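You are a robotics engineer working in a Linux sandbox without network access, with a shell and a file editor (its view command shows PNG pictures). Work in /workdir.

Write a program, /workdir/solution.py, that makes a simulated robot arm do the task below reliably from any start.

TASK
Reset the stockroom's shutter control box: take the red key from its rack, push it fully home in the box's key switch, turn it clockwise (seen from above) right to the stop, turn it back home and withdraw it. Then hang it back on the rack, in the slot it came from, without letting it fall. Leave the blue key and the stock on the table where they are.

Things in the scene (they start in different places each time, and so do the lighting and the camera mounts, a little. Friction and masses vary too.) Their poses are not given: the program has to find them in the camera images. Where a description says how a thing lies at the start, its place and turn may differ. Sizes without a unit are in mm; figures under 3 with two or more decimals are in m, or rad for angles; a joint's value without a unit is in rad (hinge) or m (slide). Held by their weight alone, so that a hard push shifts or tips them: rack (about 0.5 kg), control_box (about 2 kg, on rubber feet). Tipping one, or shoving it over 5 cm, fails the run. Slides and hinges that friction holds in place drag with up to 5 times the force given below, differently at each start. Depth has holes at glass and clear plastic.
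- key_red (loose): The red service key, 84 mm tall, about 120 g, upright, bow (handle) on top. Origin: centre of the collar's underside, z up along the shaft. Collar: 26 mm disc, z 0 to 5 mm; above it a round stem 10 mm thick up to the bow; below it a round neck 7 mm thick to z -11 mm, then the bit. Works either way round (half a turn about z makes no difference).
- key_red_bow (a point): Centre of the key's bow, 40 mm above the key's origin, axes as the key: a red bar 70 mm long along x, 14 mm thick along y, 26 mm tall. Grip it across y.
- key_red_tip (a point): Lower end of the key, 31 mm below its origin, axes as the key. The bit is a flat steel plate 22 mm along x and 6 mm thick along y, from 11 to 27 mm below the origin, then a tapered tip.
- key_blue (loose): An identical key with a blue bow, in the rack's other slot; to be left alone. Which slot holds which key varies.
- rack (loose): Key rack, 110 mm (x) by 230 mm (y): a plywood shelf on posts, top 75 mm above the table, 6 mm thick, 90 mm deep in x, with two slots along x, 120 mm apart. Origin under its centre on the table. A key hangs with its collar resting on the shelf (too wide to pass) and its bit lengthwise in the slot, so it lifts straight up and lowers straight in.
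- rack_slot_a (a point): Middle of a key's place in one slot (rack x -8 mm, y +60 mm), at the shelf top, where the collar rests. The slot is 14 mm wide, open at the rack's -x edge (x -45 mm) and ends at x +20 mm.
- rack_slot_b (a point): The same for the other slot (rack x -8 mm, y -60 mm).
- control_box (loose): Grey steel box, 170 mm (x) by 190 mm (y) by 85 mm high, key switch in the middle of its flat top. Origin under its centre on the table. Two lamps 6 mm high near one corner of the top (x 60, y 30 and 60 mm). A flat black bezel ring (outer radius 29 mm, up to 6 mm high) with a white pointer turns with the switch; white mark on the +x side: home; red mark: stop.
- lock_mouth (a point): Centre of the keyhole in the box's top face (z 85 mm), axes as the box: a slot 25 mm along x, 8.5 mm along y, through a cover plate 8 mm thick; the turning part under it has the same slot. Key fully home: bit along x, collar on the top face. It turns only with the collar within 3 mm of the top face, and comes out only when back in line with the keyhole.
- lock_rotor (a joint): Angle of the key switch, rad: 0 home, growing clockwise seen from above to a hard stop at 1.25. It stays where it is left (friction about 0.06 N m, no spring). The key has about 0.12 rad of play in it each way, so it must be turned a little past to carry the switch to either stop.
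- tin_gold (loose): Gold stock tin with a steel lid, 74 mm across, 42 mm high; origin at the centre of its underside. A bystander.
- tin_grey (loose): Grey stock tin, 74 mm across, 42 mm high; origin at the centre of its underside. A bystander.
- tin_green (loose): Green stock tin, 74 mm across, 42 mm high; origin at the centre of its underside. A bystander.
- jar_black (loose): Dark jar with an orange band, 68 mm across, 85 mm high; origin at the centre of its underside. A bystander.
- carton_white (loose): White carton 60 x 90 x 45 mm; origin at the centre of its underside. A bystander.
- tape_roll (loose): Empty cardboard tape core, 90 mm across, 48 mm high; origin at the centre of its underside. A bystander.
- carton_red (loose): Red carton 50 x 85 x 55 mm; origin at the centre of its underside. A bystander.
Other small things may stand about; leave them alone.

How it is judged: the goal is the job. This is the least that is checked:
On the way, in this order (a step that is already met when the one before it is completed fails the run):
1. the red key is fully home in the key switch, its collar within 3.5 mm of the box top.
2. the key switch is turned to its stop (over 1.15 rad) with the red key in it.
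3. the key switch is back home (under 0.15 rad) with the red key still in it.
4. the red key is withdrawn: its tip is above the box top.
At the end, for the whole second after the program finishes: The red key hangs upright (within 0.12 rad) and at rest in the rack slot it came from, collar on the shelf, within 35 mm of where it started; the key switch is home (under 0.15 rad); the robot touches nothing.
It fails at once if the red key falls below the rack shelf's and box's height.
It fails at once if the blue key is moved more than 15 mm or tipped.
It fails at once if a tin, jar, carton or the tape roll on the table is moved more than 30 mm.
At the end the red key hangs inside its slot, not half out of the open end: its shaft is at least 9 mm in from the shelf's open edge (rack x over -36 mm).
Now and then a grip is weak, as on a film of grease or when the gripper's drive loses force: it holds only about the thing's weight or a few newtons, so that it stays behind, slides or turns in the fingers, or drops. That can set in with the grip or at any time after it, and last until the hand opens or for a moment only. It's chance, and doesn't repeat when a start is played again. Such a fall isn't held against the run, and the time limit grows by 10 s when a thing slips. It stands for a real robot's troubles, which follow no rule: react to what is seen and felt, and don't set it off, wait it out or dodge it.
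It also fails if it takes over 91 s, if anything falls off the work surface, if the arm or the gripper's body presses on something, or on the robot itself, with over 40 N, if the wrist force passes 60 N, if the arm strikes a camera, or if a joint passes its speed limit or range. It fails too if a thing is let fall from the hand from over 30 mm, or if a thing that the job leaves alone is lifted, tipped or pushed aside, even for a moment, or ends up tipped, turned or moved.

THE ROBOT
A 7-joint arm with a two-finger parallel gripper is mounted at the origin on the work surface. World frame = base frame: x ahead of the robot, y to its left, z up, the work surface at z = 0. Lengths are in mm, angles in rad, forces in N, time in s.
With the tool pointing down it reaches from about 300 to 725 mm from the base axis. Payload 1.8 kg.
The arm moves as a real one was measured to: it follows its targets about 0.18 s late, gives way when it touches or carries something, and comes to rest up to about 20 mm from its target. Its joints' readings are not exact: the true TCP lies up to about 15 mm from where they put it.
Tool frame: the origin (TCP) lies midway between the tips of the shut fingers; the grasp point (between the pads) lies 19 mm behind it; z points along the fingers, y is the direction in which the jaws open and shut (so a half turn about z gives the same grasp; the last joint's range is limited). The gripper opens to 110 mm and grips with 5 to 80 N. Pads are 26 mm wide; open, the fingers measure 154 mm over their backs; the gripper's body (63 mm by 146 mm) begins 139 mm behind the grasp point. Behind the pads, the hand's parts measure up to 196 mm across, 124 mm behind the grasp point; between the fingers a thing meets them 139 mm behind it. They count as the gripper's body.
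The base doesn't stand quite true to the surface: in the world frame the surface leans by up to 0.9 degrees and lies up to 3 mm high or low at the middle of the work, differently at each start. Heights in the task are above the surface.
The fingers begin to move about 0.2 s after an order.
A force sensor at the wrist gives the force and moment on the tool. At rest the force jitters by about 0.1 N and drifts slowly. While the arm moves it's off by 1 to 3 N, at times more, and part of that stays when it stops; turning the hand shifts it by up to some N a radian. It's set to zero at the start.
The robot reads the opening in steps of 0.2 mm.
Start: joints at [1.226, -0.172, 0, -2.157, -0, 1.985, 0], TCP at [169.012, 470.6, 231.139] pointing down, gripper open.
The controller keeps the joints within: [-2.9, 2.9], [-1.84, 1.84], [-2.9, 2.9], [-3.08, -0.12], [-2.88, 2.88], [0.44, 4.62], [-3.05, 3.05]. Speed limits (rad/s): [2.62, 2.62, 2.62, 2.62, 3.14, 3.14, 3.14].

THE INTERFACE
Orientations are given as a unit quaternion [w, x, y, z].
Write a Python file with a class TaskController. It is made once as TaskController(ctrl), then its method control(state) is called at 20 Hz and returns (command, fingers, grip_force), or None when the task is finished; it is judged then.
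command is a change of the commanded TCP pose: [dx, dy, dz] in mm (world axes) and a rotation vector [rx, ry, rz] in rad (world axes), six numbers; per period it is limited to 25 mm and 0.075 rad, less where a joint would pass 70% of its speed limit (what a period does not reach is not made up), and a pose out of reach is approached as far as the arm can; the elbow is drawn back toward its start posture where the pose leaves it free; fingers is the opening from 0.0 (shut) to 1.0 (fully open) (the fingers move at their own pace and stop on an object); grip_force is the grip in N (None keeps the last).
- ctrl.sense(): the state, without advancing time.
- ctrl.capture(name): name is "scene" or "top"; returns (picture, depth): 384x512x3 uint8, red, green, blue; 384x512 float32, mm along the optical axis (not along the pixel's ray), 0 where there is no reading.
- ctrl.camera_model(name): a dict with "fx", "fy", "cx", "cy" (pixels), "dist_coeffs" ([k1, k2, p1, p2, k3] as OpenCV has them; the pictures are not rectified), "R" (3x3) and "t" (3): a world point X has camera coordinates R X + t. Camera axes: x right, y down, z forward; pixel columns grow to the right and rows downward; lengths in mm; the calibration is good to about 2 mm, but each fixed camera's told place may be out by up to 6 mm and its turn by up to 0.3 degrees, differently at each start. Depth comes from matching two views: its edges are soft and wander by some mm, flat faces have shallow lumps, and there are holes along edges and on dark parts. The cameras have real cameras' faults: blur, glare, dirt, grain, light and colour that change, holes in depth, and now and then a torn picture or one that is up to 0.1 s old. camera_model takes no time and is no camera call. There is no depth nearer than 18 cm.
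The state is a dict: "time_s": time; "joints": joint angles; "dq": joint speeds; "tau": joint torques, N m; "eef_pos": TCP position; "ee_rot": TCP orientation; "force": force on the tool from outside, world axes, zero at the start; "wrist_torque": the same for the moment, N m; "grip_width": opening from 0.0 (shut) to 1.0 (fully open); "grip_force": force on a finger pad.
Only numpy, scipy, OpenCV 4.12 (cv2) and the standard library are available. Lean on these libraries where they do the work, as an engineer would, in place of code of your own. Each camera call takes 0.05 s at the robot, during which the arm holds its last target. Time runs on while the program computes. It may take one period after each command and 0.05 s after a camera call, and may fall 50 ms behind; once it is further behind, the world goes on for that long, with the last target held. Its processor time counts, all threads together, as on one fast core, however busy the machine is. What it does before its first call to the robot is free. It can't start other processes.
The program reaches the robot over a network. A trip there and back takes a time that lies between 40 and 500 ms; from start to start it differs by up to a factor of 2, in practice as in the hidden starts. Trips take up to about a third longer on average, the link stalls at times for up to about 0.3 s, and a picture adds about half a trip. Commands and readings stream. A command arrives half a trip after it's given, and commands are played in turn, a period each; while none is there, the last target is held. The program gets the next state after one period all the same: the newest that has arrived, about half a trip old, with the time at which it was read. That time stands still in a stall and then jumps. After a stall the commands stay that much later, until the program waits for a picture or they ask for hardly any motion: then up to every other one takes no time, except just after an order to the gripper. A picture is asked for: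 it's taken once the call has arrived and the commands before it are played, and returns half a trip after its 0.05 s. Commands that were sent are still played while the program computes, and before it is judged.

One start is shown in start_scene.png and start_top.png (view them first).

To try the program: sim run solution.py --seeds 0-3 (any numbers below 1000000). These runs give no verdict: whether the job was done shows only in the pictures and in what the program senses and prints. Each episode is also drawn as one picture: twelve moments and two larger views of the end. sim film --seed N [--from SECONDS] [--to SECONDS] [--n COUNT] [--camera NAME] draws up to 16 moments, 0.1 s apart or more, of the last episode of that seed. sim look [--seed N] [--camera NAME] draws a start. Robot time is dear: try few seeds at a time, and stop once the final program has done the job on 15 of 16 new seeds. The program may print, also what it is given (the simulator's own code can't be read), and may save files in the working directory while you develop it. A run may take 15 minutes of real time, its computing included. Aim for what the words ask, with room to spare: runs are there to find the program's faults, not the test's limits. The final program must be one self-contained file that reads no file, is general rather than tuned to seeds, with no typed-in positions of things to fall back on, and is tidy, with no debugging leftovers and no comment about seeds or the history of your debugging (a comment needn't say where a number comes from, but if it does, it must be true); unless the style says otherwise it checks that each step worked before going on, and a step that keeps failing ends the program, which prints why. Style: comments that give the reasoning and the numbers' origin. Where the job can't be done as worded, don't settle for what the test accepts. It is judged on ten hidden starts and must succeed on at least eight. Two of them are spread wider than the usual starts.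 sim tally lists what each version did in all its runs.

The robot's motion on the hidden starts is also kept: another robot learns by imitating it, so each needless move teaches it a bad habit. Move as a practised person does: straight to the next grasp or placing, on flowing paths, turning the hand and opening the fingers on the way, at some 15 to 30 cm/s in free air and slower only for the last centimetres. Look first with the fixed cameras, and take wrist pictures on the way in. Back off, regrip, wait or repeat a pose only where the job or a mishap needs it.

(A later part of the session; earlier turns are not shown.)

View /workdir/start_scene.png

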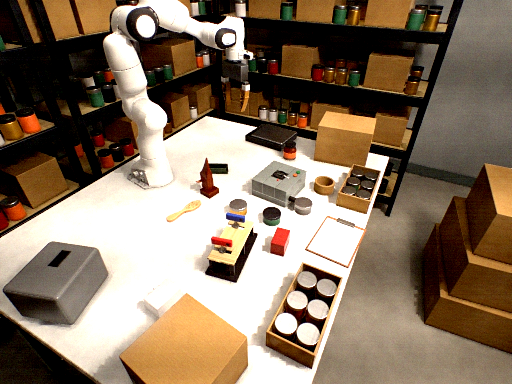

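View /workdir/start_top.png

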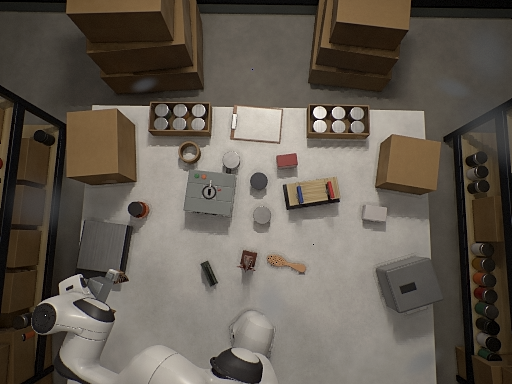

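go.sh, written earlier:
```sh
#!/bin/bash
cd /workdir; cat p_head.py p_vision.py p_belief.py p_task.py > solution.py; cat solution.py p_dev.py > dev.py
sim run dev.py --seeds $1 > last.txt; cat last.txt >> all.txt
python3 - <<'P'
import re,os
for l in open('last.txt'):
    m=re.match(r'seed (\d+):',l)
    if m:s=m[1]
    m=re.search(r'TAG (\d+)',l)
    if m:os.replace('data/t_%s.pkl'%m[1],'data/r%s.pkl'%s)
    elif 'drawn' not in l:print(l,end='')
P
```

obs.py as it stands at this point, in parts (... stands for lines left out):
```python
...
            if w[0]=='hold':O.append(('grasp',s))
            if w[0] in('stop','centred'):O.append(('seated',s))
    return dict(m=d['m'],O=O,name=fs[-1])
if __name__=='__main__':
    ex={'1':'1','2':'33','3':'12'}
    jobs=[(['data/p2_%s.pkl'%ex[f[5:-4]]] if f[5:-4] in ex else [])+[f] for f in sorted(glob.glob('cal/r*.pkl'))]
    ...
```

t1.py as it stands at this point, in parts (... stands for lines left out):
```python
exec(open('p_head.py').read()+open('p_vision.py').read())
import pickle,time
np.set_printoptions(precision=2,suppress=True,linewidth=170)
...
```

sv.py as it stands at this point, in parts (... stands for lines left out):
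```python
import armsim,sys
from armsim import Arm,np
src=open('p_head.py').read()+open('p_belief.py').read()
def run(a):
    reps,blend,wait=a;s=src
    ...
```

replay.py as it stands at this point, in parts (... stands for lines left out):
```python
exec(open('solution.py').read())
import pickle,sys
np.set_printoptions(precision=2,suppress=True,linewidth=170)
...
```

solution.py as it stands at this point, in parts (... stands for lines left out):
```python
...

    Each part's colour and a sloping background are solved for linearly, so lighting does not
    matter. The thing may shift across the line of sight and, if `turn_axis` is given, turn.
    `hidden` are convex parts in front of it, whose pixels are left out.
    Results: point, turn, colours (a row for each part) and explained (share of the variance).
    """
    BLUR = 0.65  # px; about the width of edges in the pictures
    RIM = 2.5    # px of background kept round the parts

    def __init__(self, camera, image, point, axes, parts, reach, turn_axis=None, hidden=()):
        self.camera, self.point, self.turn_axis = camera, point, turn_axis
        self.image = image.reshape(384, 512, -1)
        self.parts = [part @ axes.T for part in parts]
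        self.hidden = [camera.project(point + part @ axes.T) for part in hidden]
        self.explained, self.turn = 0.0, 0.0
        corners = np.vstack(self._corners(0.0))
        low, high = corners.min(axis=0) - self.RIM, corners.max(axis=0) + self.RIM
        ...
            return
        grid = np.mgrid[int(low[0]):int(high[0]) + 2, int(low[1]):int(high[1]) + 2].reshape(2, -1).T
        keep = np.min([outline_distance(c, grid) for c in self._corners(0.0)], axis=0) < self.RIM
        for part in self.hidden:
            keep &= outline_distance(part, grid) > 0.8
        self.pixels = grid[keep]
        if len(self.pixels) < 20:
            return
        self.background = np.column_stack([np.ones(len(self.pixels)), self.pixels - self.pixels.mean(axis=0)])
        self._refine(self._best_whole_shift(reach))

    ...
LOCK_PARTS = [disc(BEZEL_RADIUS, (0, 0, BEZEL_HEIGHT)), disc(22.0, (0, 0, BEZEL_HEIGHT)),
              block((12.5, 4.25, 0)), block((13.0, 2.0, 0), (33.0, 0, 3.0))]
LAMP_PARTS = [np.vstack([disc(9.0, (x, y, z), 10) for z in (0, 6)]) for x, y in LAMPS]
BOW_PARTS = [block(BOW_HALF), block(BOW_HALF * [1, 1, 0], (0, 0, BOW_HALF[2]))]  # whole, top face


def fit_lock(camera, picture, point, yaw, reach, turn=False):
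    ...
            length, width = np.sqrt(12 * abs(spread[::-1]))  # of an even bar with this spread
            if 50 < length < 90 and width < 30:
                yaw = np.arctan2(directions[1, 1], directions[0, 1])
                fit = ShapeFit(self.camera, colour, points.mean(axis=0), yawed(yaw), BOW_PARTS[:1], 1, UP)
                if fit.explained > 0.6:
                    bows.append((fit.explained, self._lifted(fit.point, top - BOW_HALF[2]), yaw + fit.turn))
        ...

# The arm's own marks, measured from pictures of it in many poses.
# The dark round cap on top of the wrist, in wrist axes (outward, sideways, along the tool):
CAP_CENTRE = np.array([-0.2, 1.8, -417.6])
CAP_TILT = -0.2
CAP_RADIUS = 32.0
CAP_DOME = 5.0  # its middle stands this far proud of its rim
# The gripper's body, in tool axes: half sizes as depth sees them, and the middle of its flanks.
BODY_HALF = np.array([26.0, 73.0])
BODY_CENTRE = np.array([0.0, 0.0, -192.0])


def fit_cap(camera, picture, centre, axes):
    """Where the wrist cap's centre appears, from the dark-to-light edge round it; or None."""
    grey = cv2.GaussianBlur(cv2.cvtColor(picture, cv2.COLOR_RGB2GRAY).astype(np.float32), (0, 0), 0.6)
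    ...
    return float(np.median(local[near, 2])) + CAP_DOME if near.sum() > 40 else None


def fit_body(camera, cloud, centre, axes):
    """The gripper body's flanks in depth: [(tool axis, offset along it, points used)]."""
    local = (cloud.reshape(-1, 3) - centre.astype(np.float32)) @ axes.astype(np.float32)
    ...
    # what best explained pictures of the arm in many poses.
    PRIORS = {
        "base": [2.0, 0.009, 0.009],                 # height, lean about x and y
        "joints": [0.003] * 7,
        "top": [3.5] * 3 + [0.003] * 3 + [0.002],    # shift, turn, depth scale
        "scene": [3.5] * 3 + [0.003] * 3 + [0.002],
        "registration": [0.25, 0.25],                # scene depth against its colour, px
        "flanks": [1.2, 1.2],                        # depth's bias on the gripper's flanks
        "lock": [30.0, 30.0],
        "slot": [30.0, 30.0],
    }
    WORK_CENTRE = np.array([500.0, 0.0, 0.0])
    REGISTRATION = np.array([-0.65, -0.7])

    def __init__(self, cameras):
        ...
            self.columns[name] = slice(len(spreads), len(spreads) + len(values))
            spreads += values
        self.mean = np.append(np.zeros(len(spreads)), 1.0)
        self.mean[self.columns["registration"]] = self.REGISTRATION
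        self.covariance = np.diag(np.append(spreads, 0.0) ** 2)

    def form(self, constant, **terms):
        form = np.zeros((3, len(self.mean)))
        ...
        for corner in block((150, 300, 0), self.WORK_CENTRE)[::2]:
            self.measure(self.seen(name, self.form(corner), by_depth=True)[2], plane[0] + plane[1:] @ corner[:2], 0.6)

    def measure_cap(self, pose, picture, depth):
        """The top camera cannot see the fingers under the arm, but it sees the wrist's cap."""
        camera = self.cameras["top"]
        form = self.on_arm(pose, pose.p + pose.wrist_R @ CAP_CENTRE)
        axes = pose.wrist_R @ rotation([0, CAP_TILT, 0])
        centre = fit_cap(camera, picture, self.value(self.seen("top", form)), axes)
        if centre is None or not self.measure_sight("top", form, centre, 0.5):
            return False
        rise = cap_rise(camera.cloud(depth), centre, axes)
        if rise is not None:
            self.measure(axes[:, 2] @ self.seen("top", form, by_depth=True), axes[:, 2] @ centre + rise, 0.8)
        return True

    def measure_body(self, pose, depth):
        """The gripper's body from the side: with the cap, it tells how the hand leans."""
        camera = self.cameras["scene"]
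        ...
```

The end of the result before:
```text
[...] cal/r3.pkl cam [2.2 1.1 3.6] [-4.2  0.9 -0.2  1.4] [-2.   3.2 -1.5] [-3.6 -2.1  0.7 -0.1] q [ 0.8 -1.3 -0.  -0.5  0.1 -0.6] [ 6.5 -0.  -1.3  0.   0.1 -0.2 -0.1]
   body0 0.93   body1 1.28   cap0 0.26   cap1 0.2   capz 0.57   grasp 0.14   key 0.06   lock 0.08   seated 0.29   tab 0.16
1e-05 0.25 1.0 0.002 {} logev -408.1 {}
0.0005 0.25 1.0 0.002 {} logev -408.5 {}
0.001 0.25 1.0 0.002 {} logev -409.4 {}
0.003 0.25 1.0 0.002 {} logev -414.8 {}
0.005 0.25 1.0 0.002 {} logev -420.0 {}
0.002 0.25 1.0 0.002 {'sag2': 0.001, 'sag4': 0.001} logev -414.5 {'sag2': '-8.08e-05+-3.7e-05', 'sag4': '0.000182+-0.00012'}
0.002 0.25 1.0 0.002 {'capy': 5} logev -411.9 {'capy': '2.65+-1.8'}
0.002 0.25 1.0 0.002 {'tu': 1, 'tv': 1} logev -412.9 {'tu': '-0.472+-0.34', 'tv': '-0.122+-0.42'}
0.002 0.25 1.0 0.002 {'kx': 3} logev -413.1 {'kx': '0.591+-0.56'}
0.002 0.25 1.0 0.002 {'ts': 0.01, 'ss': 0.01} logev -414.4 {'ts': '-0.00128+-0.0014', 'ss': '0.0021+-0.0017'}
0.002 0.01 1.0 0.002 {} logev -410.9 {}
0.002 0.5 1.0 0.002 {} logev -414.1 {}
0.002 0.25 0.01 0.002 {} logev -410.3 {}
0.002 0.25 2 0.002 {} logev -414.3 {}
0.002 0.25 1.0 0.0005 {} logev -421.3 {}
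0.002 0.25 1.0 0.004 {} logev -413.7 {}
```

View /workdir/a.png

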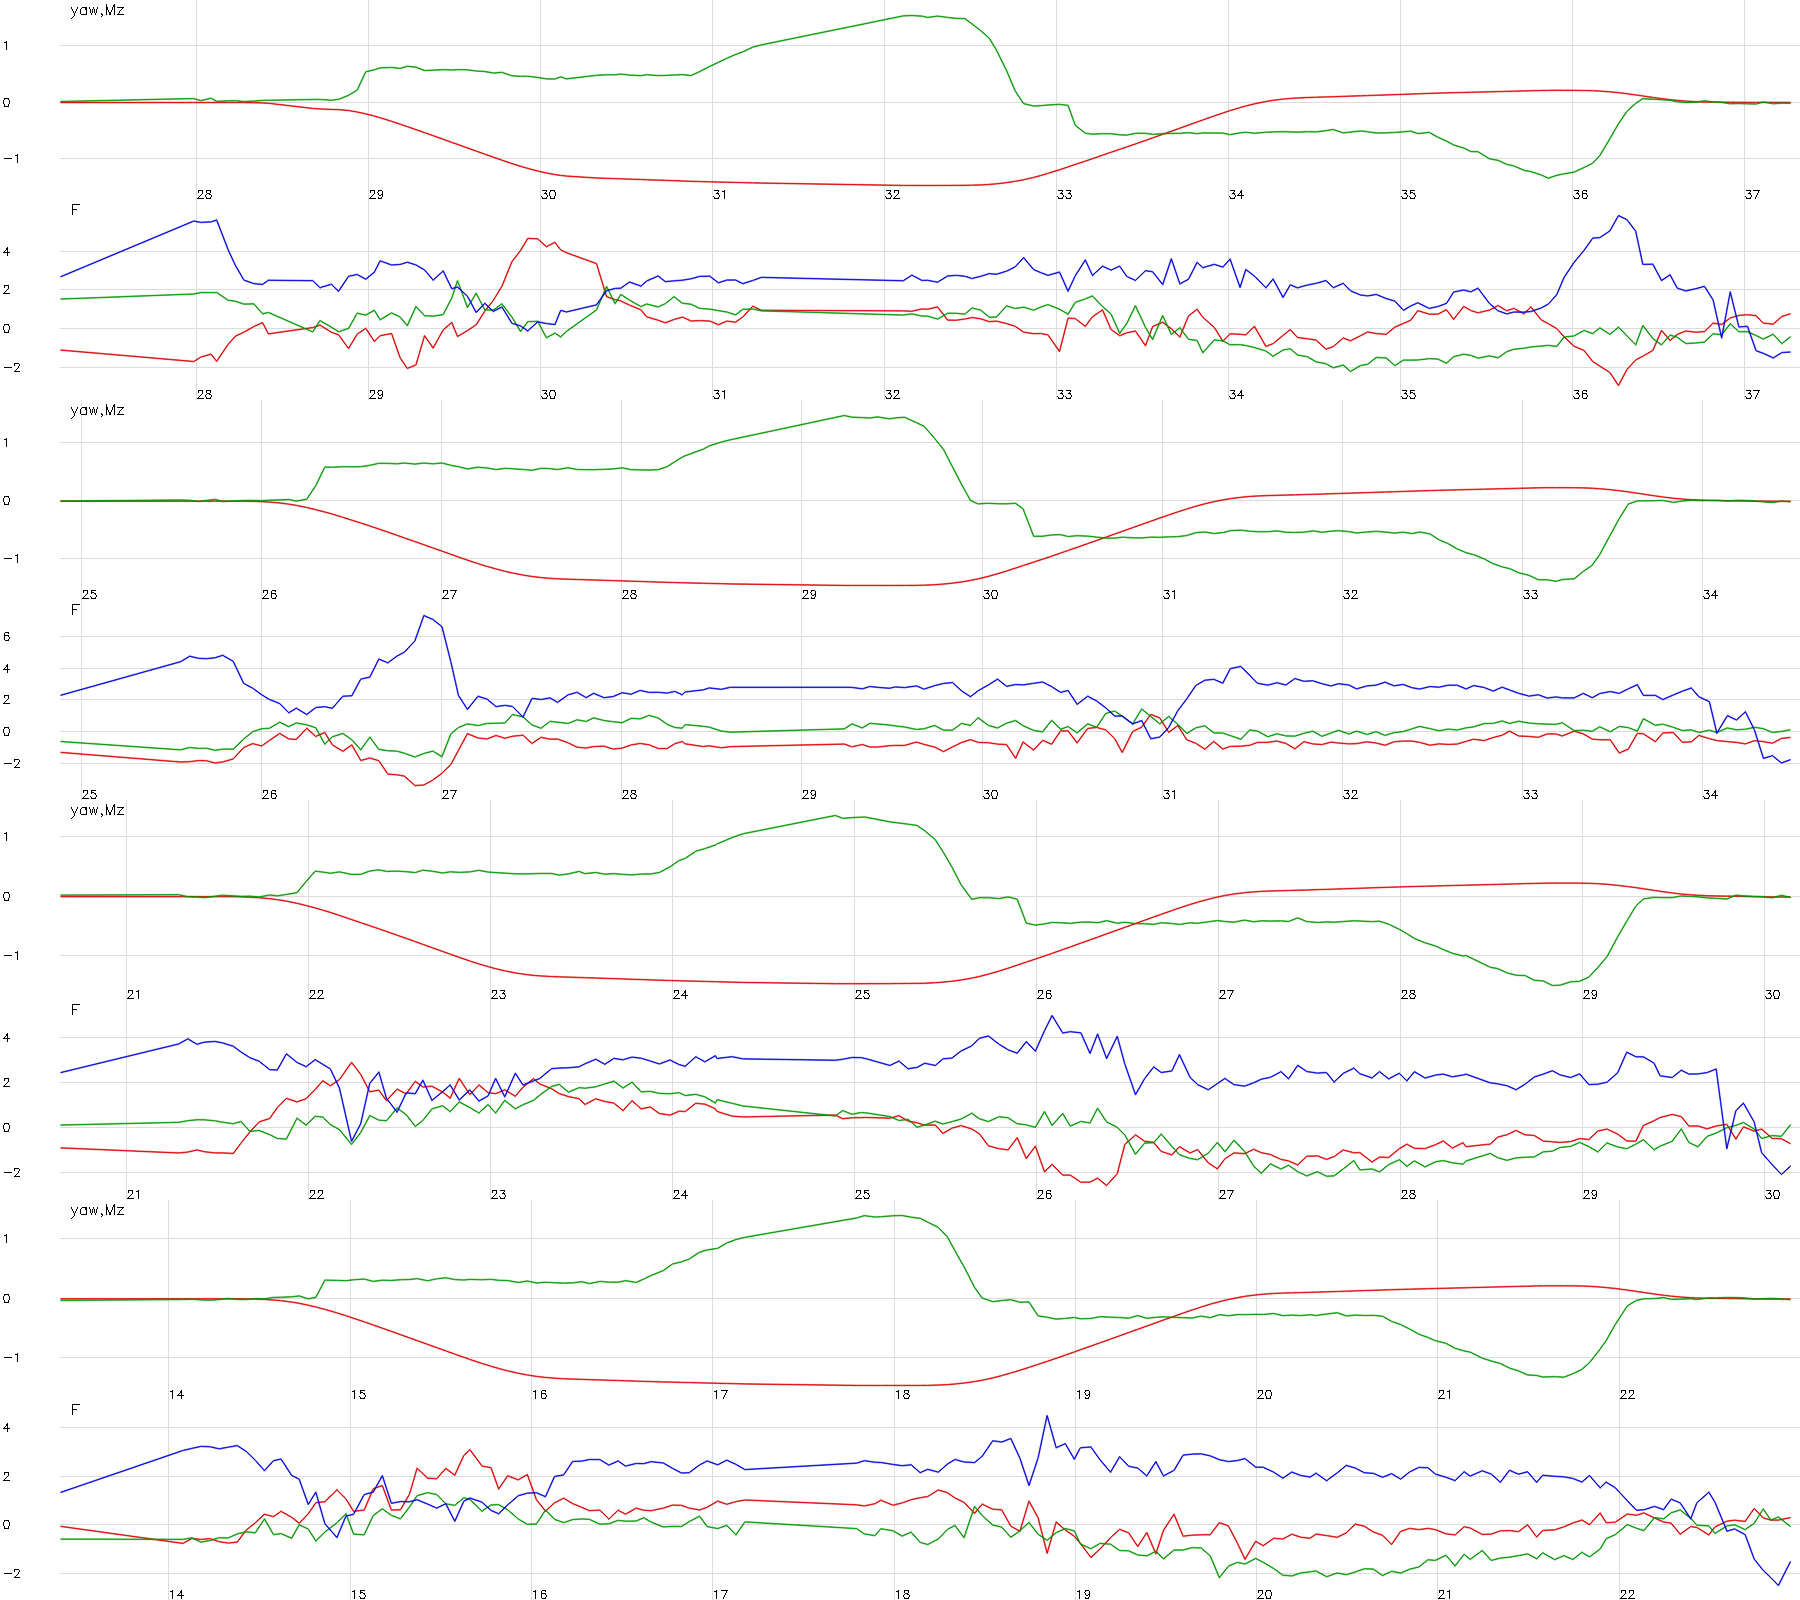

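```bash
cd /workdir; cp p_vision.py old_vision.py; cp solution.py sol_v1.py; sed -i "s/exec(open('solution.py').read())/exec(open('sol_v1.py').read())/" obs.py batch.py
python3 - <<'E'
exec(open('batch.py').read().split("if __name__")[0])
fit(.0007,show=True,sreg=.1,sfl=.5)
E
python3 - <<'E'
s=open('p_vision.py').read()
s=s[:s.index("def fit_body")]
a=s.index("# The gripper's body, in tool");b=s.index("def fit_cap")
s=s[:a]+"\n\n"+s[b:]
s=s.replace("[-0.2, 1.8, -417.6]","[-2.3, 0.0, -419.3]")
# hidden parts are no longer a ShapeFit matter
s=s.replace("    `hidden` are convex parts in front of it, whose pixels are left out.\n","").replace(", hidden=()):","):").replace("        self.hidden = [camera.project(point + part @ axes.T) for part in hidden]\n","")
s=s.replace("""        for part in self.hidden:
            keep &= outline_distance(part, grid) > 0.8
        self.pixels = grid[keep]
        if len(self.pixels) < 20:
            return
""","        self.pixels = grid[keep]\n")
s=s.replace("BOW_PARTS = [block(BOW_HALF), block(BOW_HALF * [1, 1, 0], (0, 0, BOW_HALF[2]))]  # whole, top face\n","BOW = block(BOW_HALF)\n").replace("BOW_PARTS[:1]","[BOW]")
s+='''def spot_bow(camera, picture, depth, centre, yaw, fingers, along, up):
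    """The red bow near a place, seen from the side and partly hidden by the fingers.

    Tries it moved by each of `along` (its length) and `up`; returns the best (along, up), or
    None if it isn't there. Good to about 3 mm: enough to tell where a key has slid to.
    """
    middle = camera.project(centre).astype(int)
    pixels = np.clip(middle + np.mgrid[-30:31, -30:31].reshape(2, -1).T, 0, [511, 383])
    distance = camera.R[2] @ (centre - camera.centre)
    # Votes run from -1 (not red, or something red well behind) to +1; a finger's pixels abstain.
    votes = np.clip((redness(picture[pixels[:, 1], pixels[:, 0]]) - 45) / 25, -1, 1)
    votes[depth[pixels[:, 1], pixels[:, 0]] > distance + 110] = -1
    for finger in fingers:
        votes[outline_distance(camera.project(finger), pixels) < 0.5] = 0
    axes = yawed(yaw)
    # Overexposure eats about 2 mm off the bow's edges.
    corners = centre + block(BOW_HALF - 2) @ axes.T

    def score(move):
        outline = camera.project(corners + move[0] * axes[:, 0] + move[1] * UP)
        return votes @ special.ndtr(-outline_distance(outline, pixels) / 0.5)

    best = max(((a, u) for a in along for u in up), key=score)
    return np.array(best) if score(best) > 5 else None


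'''
open('p_vision.py','w').write(s)
s=open('p_belief.py').read()
a=s.index("    def measure_body");b=s.index("# ----",a)
s=s[:a].rstrip()+"\n\n\n"+s[b:]
s=s.replace('''        "flanks": [1.2, 1.2],                        # depth's bias on the gripper's flanks\n''','')
s=s.replace('"joints": [0.003] * 7','"joints": [0.001] * 7').replace("REGISTRATION = np.array([-0.65, -0.7])","REGISTRATION = np.array([-0.2, -0.5])\n    JOINT_OFFSETS = np.array([0.0016, 0.0052, 0.0047, 0.0023, 0.0281, -0.0208, 0.0])")
s=s.replace('''self.REGISTRATION
''','''self.REGISTRATION
        self.mean[self.columns["joints"]] = self.JOINT_OFFSETS
''')
s=s.replace("def measure_cap(self, pose, picture, depth):","def measure_cap(self, pose, picture, depth, blur=0.0):").replace('centre, 0.5):','centre, 0.45 + blur):').replace("centre + rise, 0.8)","centre + rise, 0.7 + blur)")
open('p_belief.py','w').write(s)
E
cat > p_task.py <<'E'
# --------------------------------------------------------------------------------------------
# The job
# --------------------------------------------------------------------------------------------

# Which of x, y, z and the three turns the servo corrects; a contact sets the others.
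FREE = np.ones(6)
PRESSING = np.array([1.0, 1, 0, 1, 1, 1])
GUIDED = np.array([0.0, 0, 0, 1, 1, 0])

GRIP_FORCE = 50.0    # over 26 mm pads this holds 1.3 N m, four times the switch's worst friction
GRIP_DEPTH = GRASP_POINT + 2.0  # fingertips below the bow's centre; 13 mm clear of the bezel
CLEAR_OPENING = 50.0            # 18 mm each side of the bow, more than the hand can be out
CRUISE, RISE = 270.0, 140.0     # mm/s across, and straight up or down
CLEARANCE = 28.0                # over things on the way; depth rounds thin tops off
TRIES = 4


class KeyLost(Exception):
    """The fingers have shut on nothing."""


class Seat:
    """A place that holds the key upright: where its collar rests (a form), and its heading."""

    def __init__(self, name, collar, yaw):
        self.name, self.collar, self.yaw = name, collar, yaw


class TaskController:
    """The steps are generators that yield one command a period.

    `p` and `yaw` are the wanted place and heading of the hand in the table's frame.
    """

    def __init__(self, ctrl):
        self.cameras = {name: Camera(ctrl.camera_model(name)) for name in ("top", "scene")}
        self.ctrl = ctrl
        self.belief = Belief(self.cameras)
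        self.servo = Servo()
        self.p, self.yaw = self.servo.pose.p + self.reading_error(), heading(self.servo.pose.R)
        self.last_step = np.zeros(4)
        self.opening = MAX_OPENING
        self.state, self.pose, self.fresh = None, None, False
        self.loads, self.load_zero = deque(maxlen=4), np.zeros(4)
        self.overview = self.lock = self.rack = None
        self.hold = None  # form of the bow's centre in tool axes, while the key is held
        self.job = self.run()

    def control(self, state):
        self.read(state)
        try:
            return next(self.job, None)
        except Failure as failure:
            print(f"Stopped at {state['time_s']:.1f} s: {failure}.")
            return None

    def run(self):
        self.survey()
        yield from self.fetch(self.rack)
        yield from self.transfer(self.rack, self.lock)
        # Clockwise from above is a falling heading.
        yield from self.turn_to_stop(self.lock.yaw - STOP_ANGLE, -1)
        yield from self.turn_to_stop(self.lock.yaw, +1)
        yield from self.centre_key()
        yield from self.transfer(self.lock, self.rack)
        yield from self.leave()
        print("Done: the switch was turned to its stop and back, and the key hangs in its slot.")

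    def note(self, *what):  #DEV
        pass  #DEV

    # ---- What the arm feels ----

    def read(self, state):
        self.fresh = self.state is None or state["time_s"] > self.state["time_s"]  # not in a stall
        self.state, self.pose = state, ArmPose(state["joints"])
        self.loads.append(np.append(state["force"], state["wrist_torque"][2]))

    def tare(self):
        self.load_zero = np.mean(self.loads, axis=0)

    @property
    def load(self):
        """Force, and moment about the vertical, since the last tare."""
        return np.mean(list(self.loads)[-2:], axis=0) - self.load_zero

    @property
    def width(self):
        return self.state["grip_width"] * MAX_OPENING

    @property
    def firm(self):
        """The fingers give a little, so a good grip on the 14 mm bow reads about 12 mm."""
        return 9 < self.width < 15 and self.state["grip_force"] > 0.6 * GRIP_FORCE

    def check_held(self):
        if self.width < 7:
            raise KeyLost

    # ---- Where the hand and the key are ----

    def reading_error(self):
        pose = self.servo.pose
        return self.belief.value(self.belief.on_arm(pose, pose.p)) - pose.p

    @property
    def hand(self):
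        return self.belief.value(self.belief.on_arm(self.pose, self.pose.p))

    @property
    def hand_yaw(self):
        return nearest_half_turn(heading(self.belief.hand_twist(self.pose) @ self.pose.R), self.yaw)

    def to_collar(self, yaw):
        """From the TCP to the held key's collar."""
        return pointing_down(yaw) @ self.belief.value(self.hold) - BOW_ABOVE_COLLAR * UP

    def seated_hand(self, seat):
        """Where the hand is when the held key rests in a seat."""
        return self.belief.value(seat.collar) - self.to_collar(seat.yaw)

    def gap(self, seat):
        """How far the held key's collar is above a seat."""
        return self.hand[2] - self.seated_hand(seat)[2]

    # ---- Looking ----

    def capture(self, name):
        picture, depth = self.ctrl.capture(name)
        self.read(self.ctrl.sense())
        return picture, depth

    def survey(self):
        """Find the lock and the red key while the arm is still out of the cameras' way."""
        belief, before = self.belief, self.reading_error()
        sightings, problem = [], "no two top pictures agree"
        # Two pictures must agree, as one may be torn.
        for _ in range(6):
            picture, depth = self.capture("top")
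            try:
                self.overview = Overview(self.cameras["top"], picture, depth)
                (lock, lock_yaw), (bow, bow_yaw) = self.overview.find_lock(), self.overview.find_red_key()
            except Failure as failure:
                problem = str(failure)
                continue
            if any(np.linalg.norm(np.append(lock[:2], bow[:2]) - earlier) < 1.5 for earlier in sightings):
                break
            sightings.append(np.append(lock[:2], bow[:2]))
        else:
            raise Failure(problem)
        # Of the key's two headings, take those that leave the last joint room for the turn:
        # its angle is about the place's bearing less the heading.
        bearings = [np.arctan2(point[1], point[0]) for point in (lock, bow)]
        self.lock = Seat("lock", belief.place("lock", lock, BOX_TOP), nearest_half_turn(lock_yaw, bearings[0] + 0.3))
        self.rack = Seat("rack", belief.place("slot", bow, SHELF_TOP), nearest_half_turn(bow_yaw, bearings[1] + 0.3))
        belief.measure_table("top", self.overview.plane)
        belief.measure_sight("top", self.lock.collar, lock, 0.4)
        belief.measure_sight("top", self.bow_in(self.rack), bow, 0.6)
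        belief.measure_cap(self.pose, picture, depth)

        # The table and the lock tie the scene camera to the top one.
        camera = self.cameras["scene"]
        picture, depth = self.capture("scene")
        plane = fit_table(camera.cloud(depth))
        if plane is not None:
            belief.measure_table("scene", plane)
        fit = fit_lock(camera, picture, belief.value(belief.seen("scene", self.lock.collar)), lock_yaw, 4)
        if fit.explained > 0.35:
            belief.measure_sight("scene", self.lock.collar, fit.point, 0.7)
        self.p = self.p + self.reading_error() - before
        self.note("survey", belief.value(self.lock.collar), self.lock.yaw, belief.value(self.rack.collar), self.rack.yaw, fit.explained)  #DEV

    def bow_in(self, seat):
        return seat.collar + self.belief.form(BOW_ABOVE_COLLAR * UP)

    def sight_hand(self):
        """Fix the hand against what the same camera saw on the table."""
        before = self.reading_error()
        was = self.belief.value(self.lock.collar)  #DEV
        for _ in range(3):
            picture, depth = self.capture("top")
            # A picture may be 0.1 s old, which matters if the arm has not quite stopped.
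            blur = 0.05 * np.linalg.norm(self.pose.point_jacobian(self.pose.p) @ self.state["dq"])
            if self.belief.measure_cap(self.pose, picture, depth, blur) and blur < 0.8:
                break
        self.p = self.p + self.reading_error() - before
        self.note("look", _, blur, self.reading_error() - before - self.belief.value(self.lock.collar) + was)  #DEV

    def sight_bow(self, form, yaw, along, up, view):
        """Where the scene camera sees the bow, as (along, up) from `form`; or None."""
        belief = self.belief
        tcp = belief.value(belief.seen("scene", belief.on_arm(self.pose, self.pose.p)))
        axes = belief.hand_twist(self.pose) @ self.pose.R
        side = np.sign(axes[:, 1] @ (self.cameras["scene"].centre - tcp))
        # Only the nearer finger can hide the bow. It is a wedge, 22 mm thick 70 mm from its tip.
        wedge = np.vstack([block((13, 2, 0), (0, 2, 0)), block((13, 13, 0), (0, 13, -70))]) + [0, self.width / 2, 0]
        finger = tcp + wedge * [1, side, 1] @ axes.T
        centre = belief.value(belief.seen("scene", form))
        return spot_bow(self.cameras["scene"], *view, centre, yaw, [finger], along, up)

    def key_rests_in(self, seat, view):
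        moves = np.arange(-9, 10, 3.0)
        found = self.sight_bow(self.bow_in(seat), seat.yaw, moves, np.arange(-9, 40, 3.0), view)
        self.note("rests", seat.name, found)  #DEV
        return found is not None and abs(found[1]) < 8

    # ---- Moving ----

    def tick(self, corrected=FREE):
        R = self.belief.hand_twist(self.servo.pose).T @ pointing_down(self.yaw)
        command = self.servo.command(self.p - self.reading_error(), R, self.pose, corrected * self.fresh)
        return command, self.opening / MAX_OPENING, GRIP_FORCE

    def wait(self, seconds, corrected=FREE, until=lambda: False):
        for _ in range(round(seconds / PERIOD)):
            if until():
                return
            yield self.tick(corrected)

    def follow(self, path, check=lambda: None):
        """Run along a path; if the check raises, brake smoothly before passing that on."""
        step = np.zeros(4)
        try:
            for sample in path:
                check()
                step = sample - np.append(self.p, self.yaw)
                self.p, self.yaw = sample[:3].copy(), sample[3]
                yield self.tick()
        except (KeyLost, Failure):
            for share in (0.8, 0.6, 0.4, 0.2):
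                self.p, self.yaw = self.p + share * step[:3], self.yaw + share * step[3]
                yield self.tick()
            raise

    def straight(self, goal, yaw, speed):
        return flowing_path([[*self.p, self.yaw], [*goal, yaw]], speed, 0.3)

    def arc(self, goal, yaw, leave, enter, below):
        """Up to height `leave`, over whatever is in the way, and down from height `enter`.

        `below` is how far the load hangs under the TCP. The heights are those of a string
        pulled taut over the obstacles, so the hand climbs no more than it must.
        """
        count = 13
        shares = np.linspace(0, 1, count)
        spots = self.p + shares[:, None] * (goal - self.p)
        # 60 mm: the half-length of the bow or the half-width of the fingers, and 25 to spare.
        floors = np.array([self.overview.highest_near(spot, 60) + below + CLEARANCE for spot in spots])
        floors[0], floors[-1] = max(floors[0], leave, self.p[2]), max(floors[-1], enter)
        heights = [max(np.interp(i, [a, b], floors[[a, b]]) for a in range(i + 1) for b in range(i, count))
                   for i in range(count)]
        over = np.column_stack([spots[:, :2], heights, self.yaw + shares * (yaw - self.yaw)])
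        return flowing_path(np.vstack([[*self.p, self.yaw], over, [*goal, yaw]]),
                            np.array([RISE] + [CRUISE] * (count - 1) + [RISE]))

    def give_way(self):
        """Move with a sideways push, as a wrist does; under 0.8 N may be the sensor's drift."""
        side = self.load[:2]
        self.p[:2] += PERIOD * 2.0 * (side - limited(side, 0.8))

    # ---- Taking hold ----

    def fetch(self, seat):
        """Go to the key where it rests and grip it."""
        self.opening = CLEAR_OPENING
        goal = self.belief.value(self.bow_in(seat)) - GRIP_DEPTH * UP
        # The pause for the picture is made with the fingertips already astride the bow.
        yield from self.follow(self.arc(goal + 18 * UP, seat.yaw, 0.0, goal[2] + 70, 0.0))
        yield from self.wait(0.2)
        self.sight_hand()
        yield from self.grip(seat, seat.yaw)
        self.overview.forget(goal, 45, SHELF_TOP)

    def grip(self, seat, yaw):
        """From astride the resting key: settle on its bow and close, until the grip is firm."""
        for _ in range(TRIES):
            self.opening = 30.0
            yield from self.follow(self.straight(self.belief.value(self.bow_in(seat)) - GRIP_DEPTH * UP, yaw, 50))
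            # Closing over 0.2 s lets the first finger slide the key rather than knock it.
            for self.opening in (24.0, 19.0, 14.0, 9.0):
                yield self.tick()
            self.opening = 0.0
            yield from self.wait(1.2, GUIDED, until=lambda: self.firm)
            self.note("grip", self.width, self.state["grip_force"])  #DEV
            if self.firm:
                # The jaws centre the key across; along them and in height it stays where it was.
                self.hold = pointing_down(yaw).T @ (self.bow_in(seat) - self.belief.on_arm(self.pose, self.pose.p))
                self.note("hold", self.belief.value(self.hold))  #DEV
                self.hold[1] = 0.0
                return
            yield from self.let_go()
        raise Failure(f"no firm grip on the key in the {seat.name}")

    def let_go(self):
        self.p = self.hand  # drop any push first, or the hand would jump as the fingers open
        self.opening = CLEAR_OPENING
        yield from self.wait(0.25, GUIDED)
        yield from self.wait(1.0, GUIDED, until=lambda: self.width > 25)

    # ---- From one seat to the other ----

    def transfer(self, source, target):
        """Take the held key out of one seat and put it fully into the other."""
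        for _ in range(TRIES):
            try:
                yield from self.carry(target)
                yield from self.seat_key(target)
                return
            except KeyLost:
                print(f"The key slipped out on the way to the {target.name}.")
                self.opening = CLEAR_OPENING
                yield from self.wait(0.3)
                view = self.capture("scene")
                found = next((seat for seat in (source, target) if self.key_rests_in(seat, view)), None)
                if found is None:
                    raise Failure("the key has fallen and is in neither the rack nor the lock")
                if found is target and target is self.rack:
                    return
                yield from self.fetch(found)
                if found is target:
                    return
        raise Failure(f"the key keeps slipping on the way to the {target.name}")

    def carry(self, target):
        """Lift the key out and bring its tip to 14 mm over the target."""
        def check():
            self.check_held()
            # The key weighs 1.2 N and the sensor is out by 3 N or so in motion; the box weighs 20.
            if abs(self.load[2]) > 14:
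                raise Failure("the key is caught on something")

        self.p = self.hand
        goal = self.seated_hand(target) + (TIP_BELOW_COLLAR + 14) * UP
        below = TIP_BELOW_COLLAR - self.to_collar(self.yaw)[2]
        # Rounding the corner starts 25 mm early, so this keeps the lift straight until the tip is out.
        path = self.arc(goal, target.yaw, self.p[2] + TIP_BELOW_COLLAR + 27, goal[2] + 22, below)
        if target is self.lock:
            yield from self.follow(path, check)
            yield from self.wait(0.2)
            self.check_held()
            self.sight_hand()
        else:
            # The slot leaves 4 mm each side and the hand has been there: no need to stop and look.
            yield from self.follow(path[:-4], check)
        self.tare()

    def seat_key(self, seat):
        """Lower the key from just above a seat until its collar rests on it."""
        for _ in range(TRIES):
            gap = yield from self.lower(seat)
            self.note("lowered", gap, self.load, self.hand - self.seated_hand(seat))  #DEV
            if abs(gap) < 3.5:
                return
            # Either the tip has missed or the key has slid in the fingers: look which.
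            view = self.capture("scene")
            if self.key_rests_in(seat, view):
                print(f"The key is in the {seat.name} but has slid in the fingers.")
                if seat is self.lock:
                    yield from self.let_go()
                    yield from self.grip(seat, seat.yaw)
                return
            self.resight_hold(view)
            print(f"The tip missed the {seat.name}; feeling for it.")
            yield from self.feel_for_slot(seat)
        raise Failure(f"the key does not go into the {seat.name}")

    def resight_hold(self, view):
        """Correct where the key sits in the fingers, if it has plainly slid."""
        axes = pointing_down(self.yaw)
        bow = self.belief.on_arm(self.pose, self.pose.p) + axes @ self.hold
        found = self.sight_bow(bow, self.yaw, np.arange(-16, 17, 2.0), np.arange(-26, 35, 2.0), view)
        self.note("resight", found)  #DEV
        if found is not None:
            along, up = np.where(abs(found) > 5, found, 0.0)
            self.hold = self.hold + self.belief.form([along, 0.0, -up])

    def lower(self, seat):
        """Go down until something holds the key up; returns the collar's height over the seat."""
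        push = 7.0  # enough for the tapered tip to draw the soft arm into line
        rate, gaps = 15.0, deque(maxlen=7)
        for _ in range(round(8 / PERIOD)):
            self.check_held()
            gap, force, goal = self.gap(seat), self.load[2], self.seated_hand(seat)
            entered = gap < TIP_BELOW_COLLAR - 1 or force > 2
            if entered:
                self.give_way()
                wanted = min(70.0, 15 + 4 * max(self.p[2] - goal[2], 0))
            else:
                self.p[:2] += limited(0.5 * (goal - self.p)[:2], 1.5)
                # Ease off while the hand is still more than a millimetre out of line.
                off = np.linalg.norm((goal - self.hand)[:2])
                near = self.p[2] - goal[2] < TIP_BELOW_COLLAR + 8
                wanted = 28.0 * (np.clip(2 - off, 0.25, 1) if near else 1)
            rate += np.clip(wanted * np.clip(1 - force / (1.4 * push), -0.3, 1) - rate, -20, 10)
            if self.fresh:
                self.p[2] -= rate * PERIOD
                gaps.append(gap)
            yield self.tick(GUIDED if entered else FREE)
            seated = force > 2.5 and abs(gap) < 3
            blocked = force > push and len(gaps) == gaps.maxlen and gaps[0] - gap < 0.4
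            if seated or blocked or gap < -6:
                break
        return self.gap(seat)

    def feel_for_slot(self, seat):
        """Slide the tip lightly round a widening spiral until it drops in."""
        top, angle = self.hand[2], 0.0
        self.p[2] = top - 3
        # Turns 3.5 mm apart can't step over the slot; 13 mm out, the bit meets the bezel.
        while (radius := 3.5 * angle / (2 * np.pi)) < 13:
            self.check_held()
            if self.hand[2] < top - 3:
                self.p[:2] = self.hand[:2]
                return
            if self.fresh:
                angle += 12 * PERIOD / max(radius, 2)
                spot = self.seated_hand(seat)[:2] + radius * np.array([np.cos(angle), np.sin(angle)])
                self.p[:2] += limited(spot - self.p[:2], 1.0)
                self.p[2] += PERIOD * 2 * (self.load[2] - 3)
            yield self.tick(PRESSING)
        yield from self.follow(self.straight(self.seated_hand(seat) + (TIP_BELOW_COLLAR + 14) * UP, seat.yaw, 60))
        yield from self.wait(0.2)
        self.sight_hand()

    # ---- In the lock ----

    def twist(self, yaw, floor):
        """One period of turning about the key's own shaft, leaning on it with about 3 N."""
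        self.p[:2] += (self.to_collar(self.yaw) - self.to_collar(yaw))[:2]
        self.yaw = yaw
        self.give_way()
        # The floor keeps a weak grip from sliding the hand down the bow.
        self.p[2] = max(self.p[2] + PERIOD * 1.5 * (self.load[2] - 3), floor)
        return self.tick(GUIDED)

    def turn_to_stop(self, stop_yaw, sense):
        """Turn until the switch is felt to be against the stop that lies at this heading."""
        # Past the play, the fingers and wrist wind up: the stop is felt 0.03 to 0.05 rad later.
        expected = stop_yaw + sense * (KEY_PLAY + 0.04)
        for _ in range(TRIES):
            floor, drag = self.hand[2] - 7, []
            # The sweep ends where the stop should be felt; a slow creep allows for its being later.
            sweep = flowing_path([[0, 0, 0, self.yaw], [0, 0, 0, expected + sense * 0.04]], 1.0, 0.5)[:, 3]
            creep = sweep[-1] + sense * 0.06 * PERIOD * np.arange(1, 40)
            for yaw in np.append(sweep, creep):
                resistance, to_go = -sense * self.load[3], sense * (expected - self.hand_yaw)
                if 0.1 < to_go < 0.6:
                    drag.append(resistance)
                running = np.median(drag) if drag else 0.3  # the most that the task allows
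                if not self.firm or resistance > 1.0:
                    break
                if to_go < 0.05 and resistance > running + 0.13:
                    self.note("stop", self.hand_yaw - self.lock.yaw, resistance, running, self.width, self.hand + self.to_collar(self.yaw) - self.belief.value(self.lock.collar))  #DEV
                    return
                yield self.twist(yaw, floor)
            print("The switch did not reach its stop; taking a new grip.")
            self.note("nostop", self.hand_yaw - self.lock.yaw, resistance, running, self.width, self.state["grip_force"])  #DEV
            yield from self.regrip_in_lock(sense)
        raise Failure("the switch does not turn to its stop")

    def regrip_in_lock(self, sense):
        yield from self.wait(0.4, GUIDED)
        # A bow that lags the hand by an angle holds 26 mm pads 14 / cos + 26 tan of it apart.
        angles = np.linspace(0, 1.1, 23)
        lag = np.interp(self.width, 14 / np.cos(angles) + 26 * np.tan(angles), angles)
        self.yaw = self.hand_yaw
        yaw = self.yaw - sense * lag
        yield from self.let_go()
        yield from self.grip(self.lock, yaw)

    def centre_key(self):
        """Turn back through the play, so that the bit lines up with the keyhole."""
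        floor = self.hand[2] - 7
        for yaw in flowing_path([[0, 0, 0, self.yaw], [0, 0, 0, self.lock.yaw]], 1.0, 0.3)[:, 3]:
            yield self.twist(yaw, floor)
        self.note("centred")  #DEV

    # ---- The end ----

    def leave(self):
        yield from self.let_go()
        yield from self.follow(self.straight(self.p + 65 * UP, self.yaw, RISE))
        if not any(self.key_rests_in(self.rack, self.capture("scene")) for _ in range(3)):
            raise Failure("the key is not seen hanging in its slot")


def nearest_half_turn(yaw, near):
    """The key works either way round: of its headings, the one nearest to `near`."""
    return near + (yaw - near + np.pi / 2) % np.pi - np.pi / 2
E
sed -i 's/^cd \/workdir; cat.*/cd \/workdir; cat p_head.py p_vision.py p_belief.py p_task.py > full.py; grep -v "#DEV" full.py | cat -s > \/dev\/null; cat full.py p_dev.py > dev.py/' go.sh
sed -i "s/solution.py/full.py/" replay.py; cat p_head.py p_vision.py p_belief.py p_task.py > full.py
cat > t5.py <<'E'
exec(open('replay.py').read())
import time
for sd,hx in zip('0123',([7.6,0,-23.4],[-.3,0,-22.9],[6.3,0,-22.6],[6.5,0,-22.3])):
    d=pickle.load(open('cal/r%s.pkl'%sd,'rb'));d['pics'].insert(0,d['pics'][0]);T=TaskController(Fake(d));T.read(d['log'][0][0]);T.note=lambda *a:print('   ',*a,end='');T.survey();b=T.belief;T.sight_hand();print()
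    for n,v,st,i in [p for p in d['pics'] if p[0]=='scene'][1:]:
        T.read(st);T.yaw=0;T.yaw=T.hand_yaw;T.hold=b.form(hx);t0=time.time();T.resight_hold(v);t1=time.time();print(T.key_rests_in(T.rack,v),T.key_rests_in(T.lock,v),T.hand,'%.2f %.2f'%(t1-t0,time.time()-t1))
E
python3 t5.py
```

```text
0.0007 0.1 0.5 0.002 {} logev -406.5 {'capx': '-2.32+-0.94', 'capy': '0.0785+-0.3', 'capz': '-1.26+-1.6', 'dome': '-0.212+-1.1', 'bx': '0.437+-0.72', 'by': '1.82+-0.82', 'bxr': '1+-1.7', 'byr': '-0.693+-1.5', 'du': '-0.213+-0.19', 'dv': '-0.501+-0.15', 'sag2': '-5.43e-14+-1e-09', 'sag4': '9.82e-15+-1e-09', 'tz': '0+-1e-06', 'tu': '-3.72e-12+-1e-06', 'tv': '-1.76e-14+-1e-06', 'kx': '2.02e-12+-1e-06', 'ts': '-7.12e-16+-1e-09', 'ss': '8.35e-16+-1e-09', 'q0': '0.00143+-0.0017', 'q1': '0.00491+-0.0011', 'q2': '0.00468+-0.0015', 'q3': '0.00214+-0.0022', 'q4': '0.028+-0.0016', 'q5': '-0.0209+-0.0039', 'q6': '1.37e-16+-0.02'}
cal/r0.pkl cam [ 4.4 -0.8  2.1] [ 2.5 -0.7 -2.4  1.7] [-1.4 -2.2  2.2] [ 4.2  1.1 -0.8  1.4] q [-0.3  0.3 -0.1  0.1 -0.   0. ] [ 7.6  0.  -2.4  0.  -0.   0.1 -0.1]
cal/r1.pkl cam [-2.5  2.5 -0.8] [ 5.8  0.9  1.3 -3. ] [ 0.5 -2.5 -2.3] [ 2.6 -2.6 -0.1  1.2] q [ 0.   0.   0.  -0.2  0.1 -0.1] [-0.4  0.  -1.7 -0.  -0.   0.   0.1]
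cal/r2.pkl cam [3.5 0.9 4.1] [ 0.1 -2.7  0.3 -2.6] [-0.5  1.4 -1.7] [ 3.4 -1.3  1.2  0.8] q [ 0.1 -0.   0.   0.2  0.   0.1] [ 6.5 -0.  -1.5 -0.  -0.  -0.1  0.1]
cal/r3.pkl cam [2.  1.2 3.6] [-4.1  0.7  0.4  1.1] [-1.9  3.7 -1.4] [-3.5 -2.2  1.  -0.1] q [ 0.2 -0.3  0.1 -0.1 -0.  -0.1] [ 6.4 -0.  -1.   0.   0.1  0.   0. ]
   body0 0.94   body1 1.29   cap0 0.26   cap1 0.21   capz 0.57   grasp 0.14   key 0.06   lock 0.12   seated 0.3   tab 0.17
    survey [ 622.33 -282.78   85.  ] 0.1581361171961002 [511.24 208.35  75.  ] -0.21170751728755755 0.5269675912708442    look 0 0.02881203352584759 [-0.52 -0.73 -1.12]
    resight [  0. -22.]    rests rack [0. 0.]    rests lock NoneTrue False [504.65 213.34 112.16] 0.46 0.21
    resight [4. 6.]    rests rack [3. 6.]    rests lock NoneTrue False [503.86 211.51  91.21] 0.46 0.21
    resight [2. 4.]    rests rack None    rests lock NoneFalse False [503.04 213.47 138.89] 0.46 0.21
    resight [ 0. -4.]    rests rack None    rests lock NoneFalse False [ 621.94 -269.35  142.7 ] 0.45 0.17
    resight [ 0. -2.]    rests rack None    rests lock NoneFalse False [ 623.53 -271.15  132.68] 0.36 0.20
    resight [ 0. -2.]    rests rack None    rests lock [0. 0.]False True [ 615.66 -283.04  102.41] 0.38 0.16
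    resight [0. 4.]    rests rack None    rests lock NoneFalse False [ 620.86 -273.71  102.59] 0.38 0.15
    resight None    rests rack [3. 0.]    rests lock NoneTrue False [504.86 212.12 166.35] 0.39 0.20
    survey [425.37 373.87  85.  ] -0.07282931219672939 [ 445.15 -239.06   75.  ] 0.2304656218974679 0.5949165509354077    look 0 0.09333094669021841 [-1.13  2.03  0.02]
    resight None    rests rack None    rests lock NoneFalse False [ 443.32 -230.45  113.78] 0.42 0.20
    resight [2. 2.]    rests rack [3. 9.]    rests lock NoneFalse False [ 443.45 -236.11   91.21] 0.43 0.20
    resight [2. 0.]    rests rack None    rests lock NoneFalse False [ 443.07 -232.78  139.21] 0.44 0.20
    resight [4. 2.]    rests rack None    rests lock [-6. 39.]False False [415.63 371.49 142.84] 0.44 0.20
    resight [4. 4.]    rests rack None    rests lock [-6. 33.]False False [416.08 372.82 130.56] 0.44 0.21
    resight [4. 6.]    rests rack None    rests lock [3. 3.]False True [425.99 370.43 100.83] 0.45 0.21
    resight [-2.  2.]    rests rack None    rests lock NoneFalse False [425.43 370.01 100.94] 0.44 0.20
    resight None    rests rack [3. 3.]    rests lock NoneTrue False [ 442.94 -233.31  166.61] 0.44 0.20
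    survey [ 556.22 -165.54   85.  ] -0.30818530227002805 [564.42 151.64  75.  ] -0.25093147295562446 0.7358488885149082    look 0 0.30195109464371717 [-0.37  1.16 -0.38]
    resight [ -2. -24.]    rests rack [0. 0.]    rests lock NoneTrue False [557.89 158.26 112.63] 0.40 0.19
    resight [2. 6.]    rests rack [3. 6.]    rests lock NoneTrue False [558.02 154.93  90.78] 0.43 0.16
    resight [2. 4.]    rests rack None    rests lock NoneFalse False [557.06 156.73 138.81] 0.42 0.20
    resight [0. 4.]    rests rack None    rests lock [ 3. 39.]False False [ 553.49 -156.52  143.53] 0.41 0.18
    resight [0. 4.]    rests rack None    rests lock [ 9. 39.]False False [ 555.26 -158.45  131.99] 0.39 0.20
    resight [4. 6.]    rests rack None    rests lock [0. 3.]False True [ 548.09 -165.48  101.54] 0.35 0.20
    resight [-12.   2.]    rests rack None    rests lock [-3. 30.]False False [ 556.19 -160.73  101.52] 0.44 0.20
    resight None    rests rack [3. 3.]    rests lock NoneTrue False [558.45 155.49 165.24] 0.43 0.20
    survey [501.92 203.09  85.  ] -0.2341146942501502 [ 425.17 -108.83   75.  ] 0.033484498004302754 0.7400526148822776    look 0 0.04150157732068821 [ 0.25 -0.58  0.14]
    resight [ -4. -26.]    rests rack [0. 0.]    rests lock NoneTrue False [ 420.68 -102.19  117.81] 0.43 0.21
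    resight [2. 0.]    rests rack [6. 6.]    rests lock NoneTrue False [ 418.28 -102.31   92.34] 0.34 0.20
    resight [0. 0.]    rests rack None    rests lock NoneFalse False [ 418.17 -100.08  138.66] 0.37 0.16
    resight [16. 10.]    rests rack None    rests lock [ 3. 39.]False False [490.46 207.06 143.21] 0.40 0.20
    resight [4. 2.]    rests rack None    rests lock [3. 3.]False True [494.26 207.15 103.11] 0.44 0.21
    resight [-14.   0.]    rests rack None    rests lock [ 0. 18.]False False [501.96 211.84 103.19] 0.44 0.20
    resight None    rests rack [0. 3.]    rests lock NoneTrue False [ 418.63 -100.7   167.94] 0.44 0.20
```

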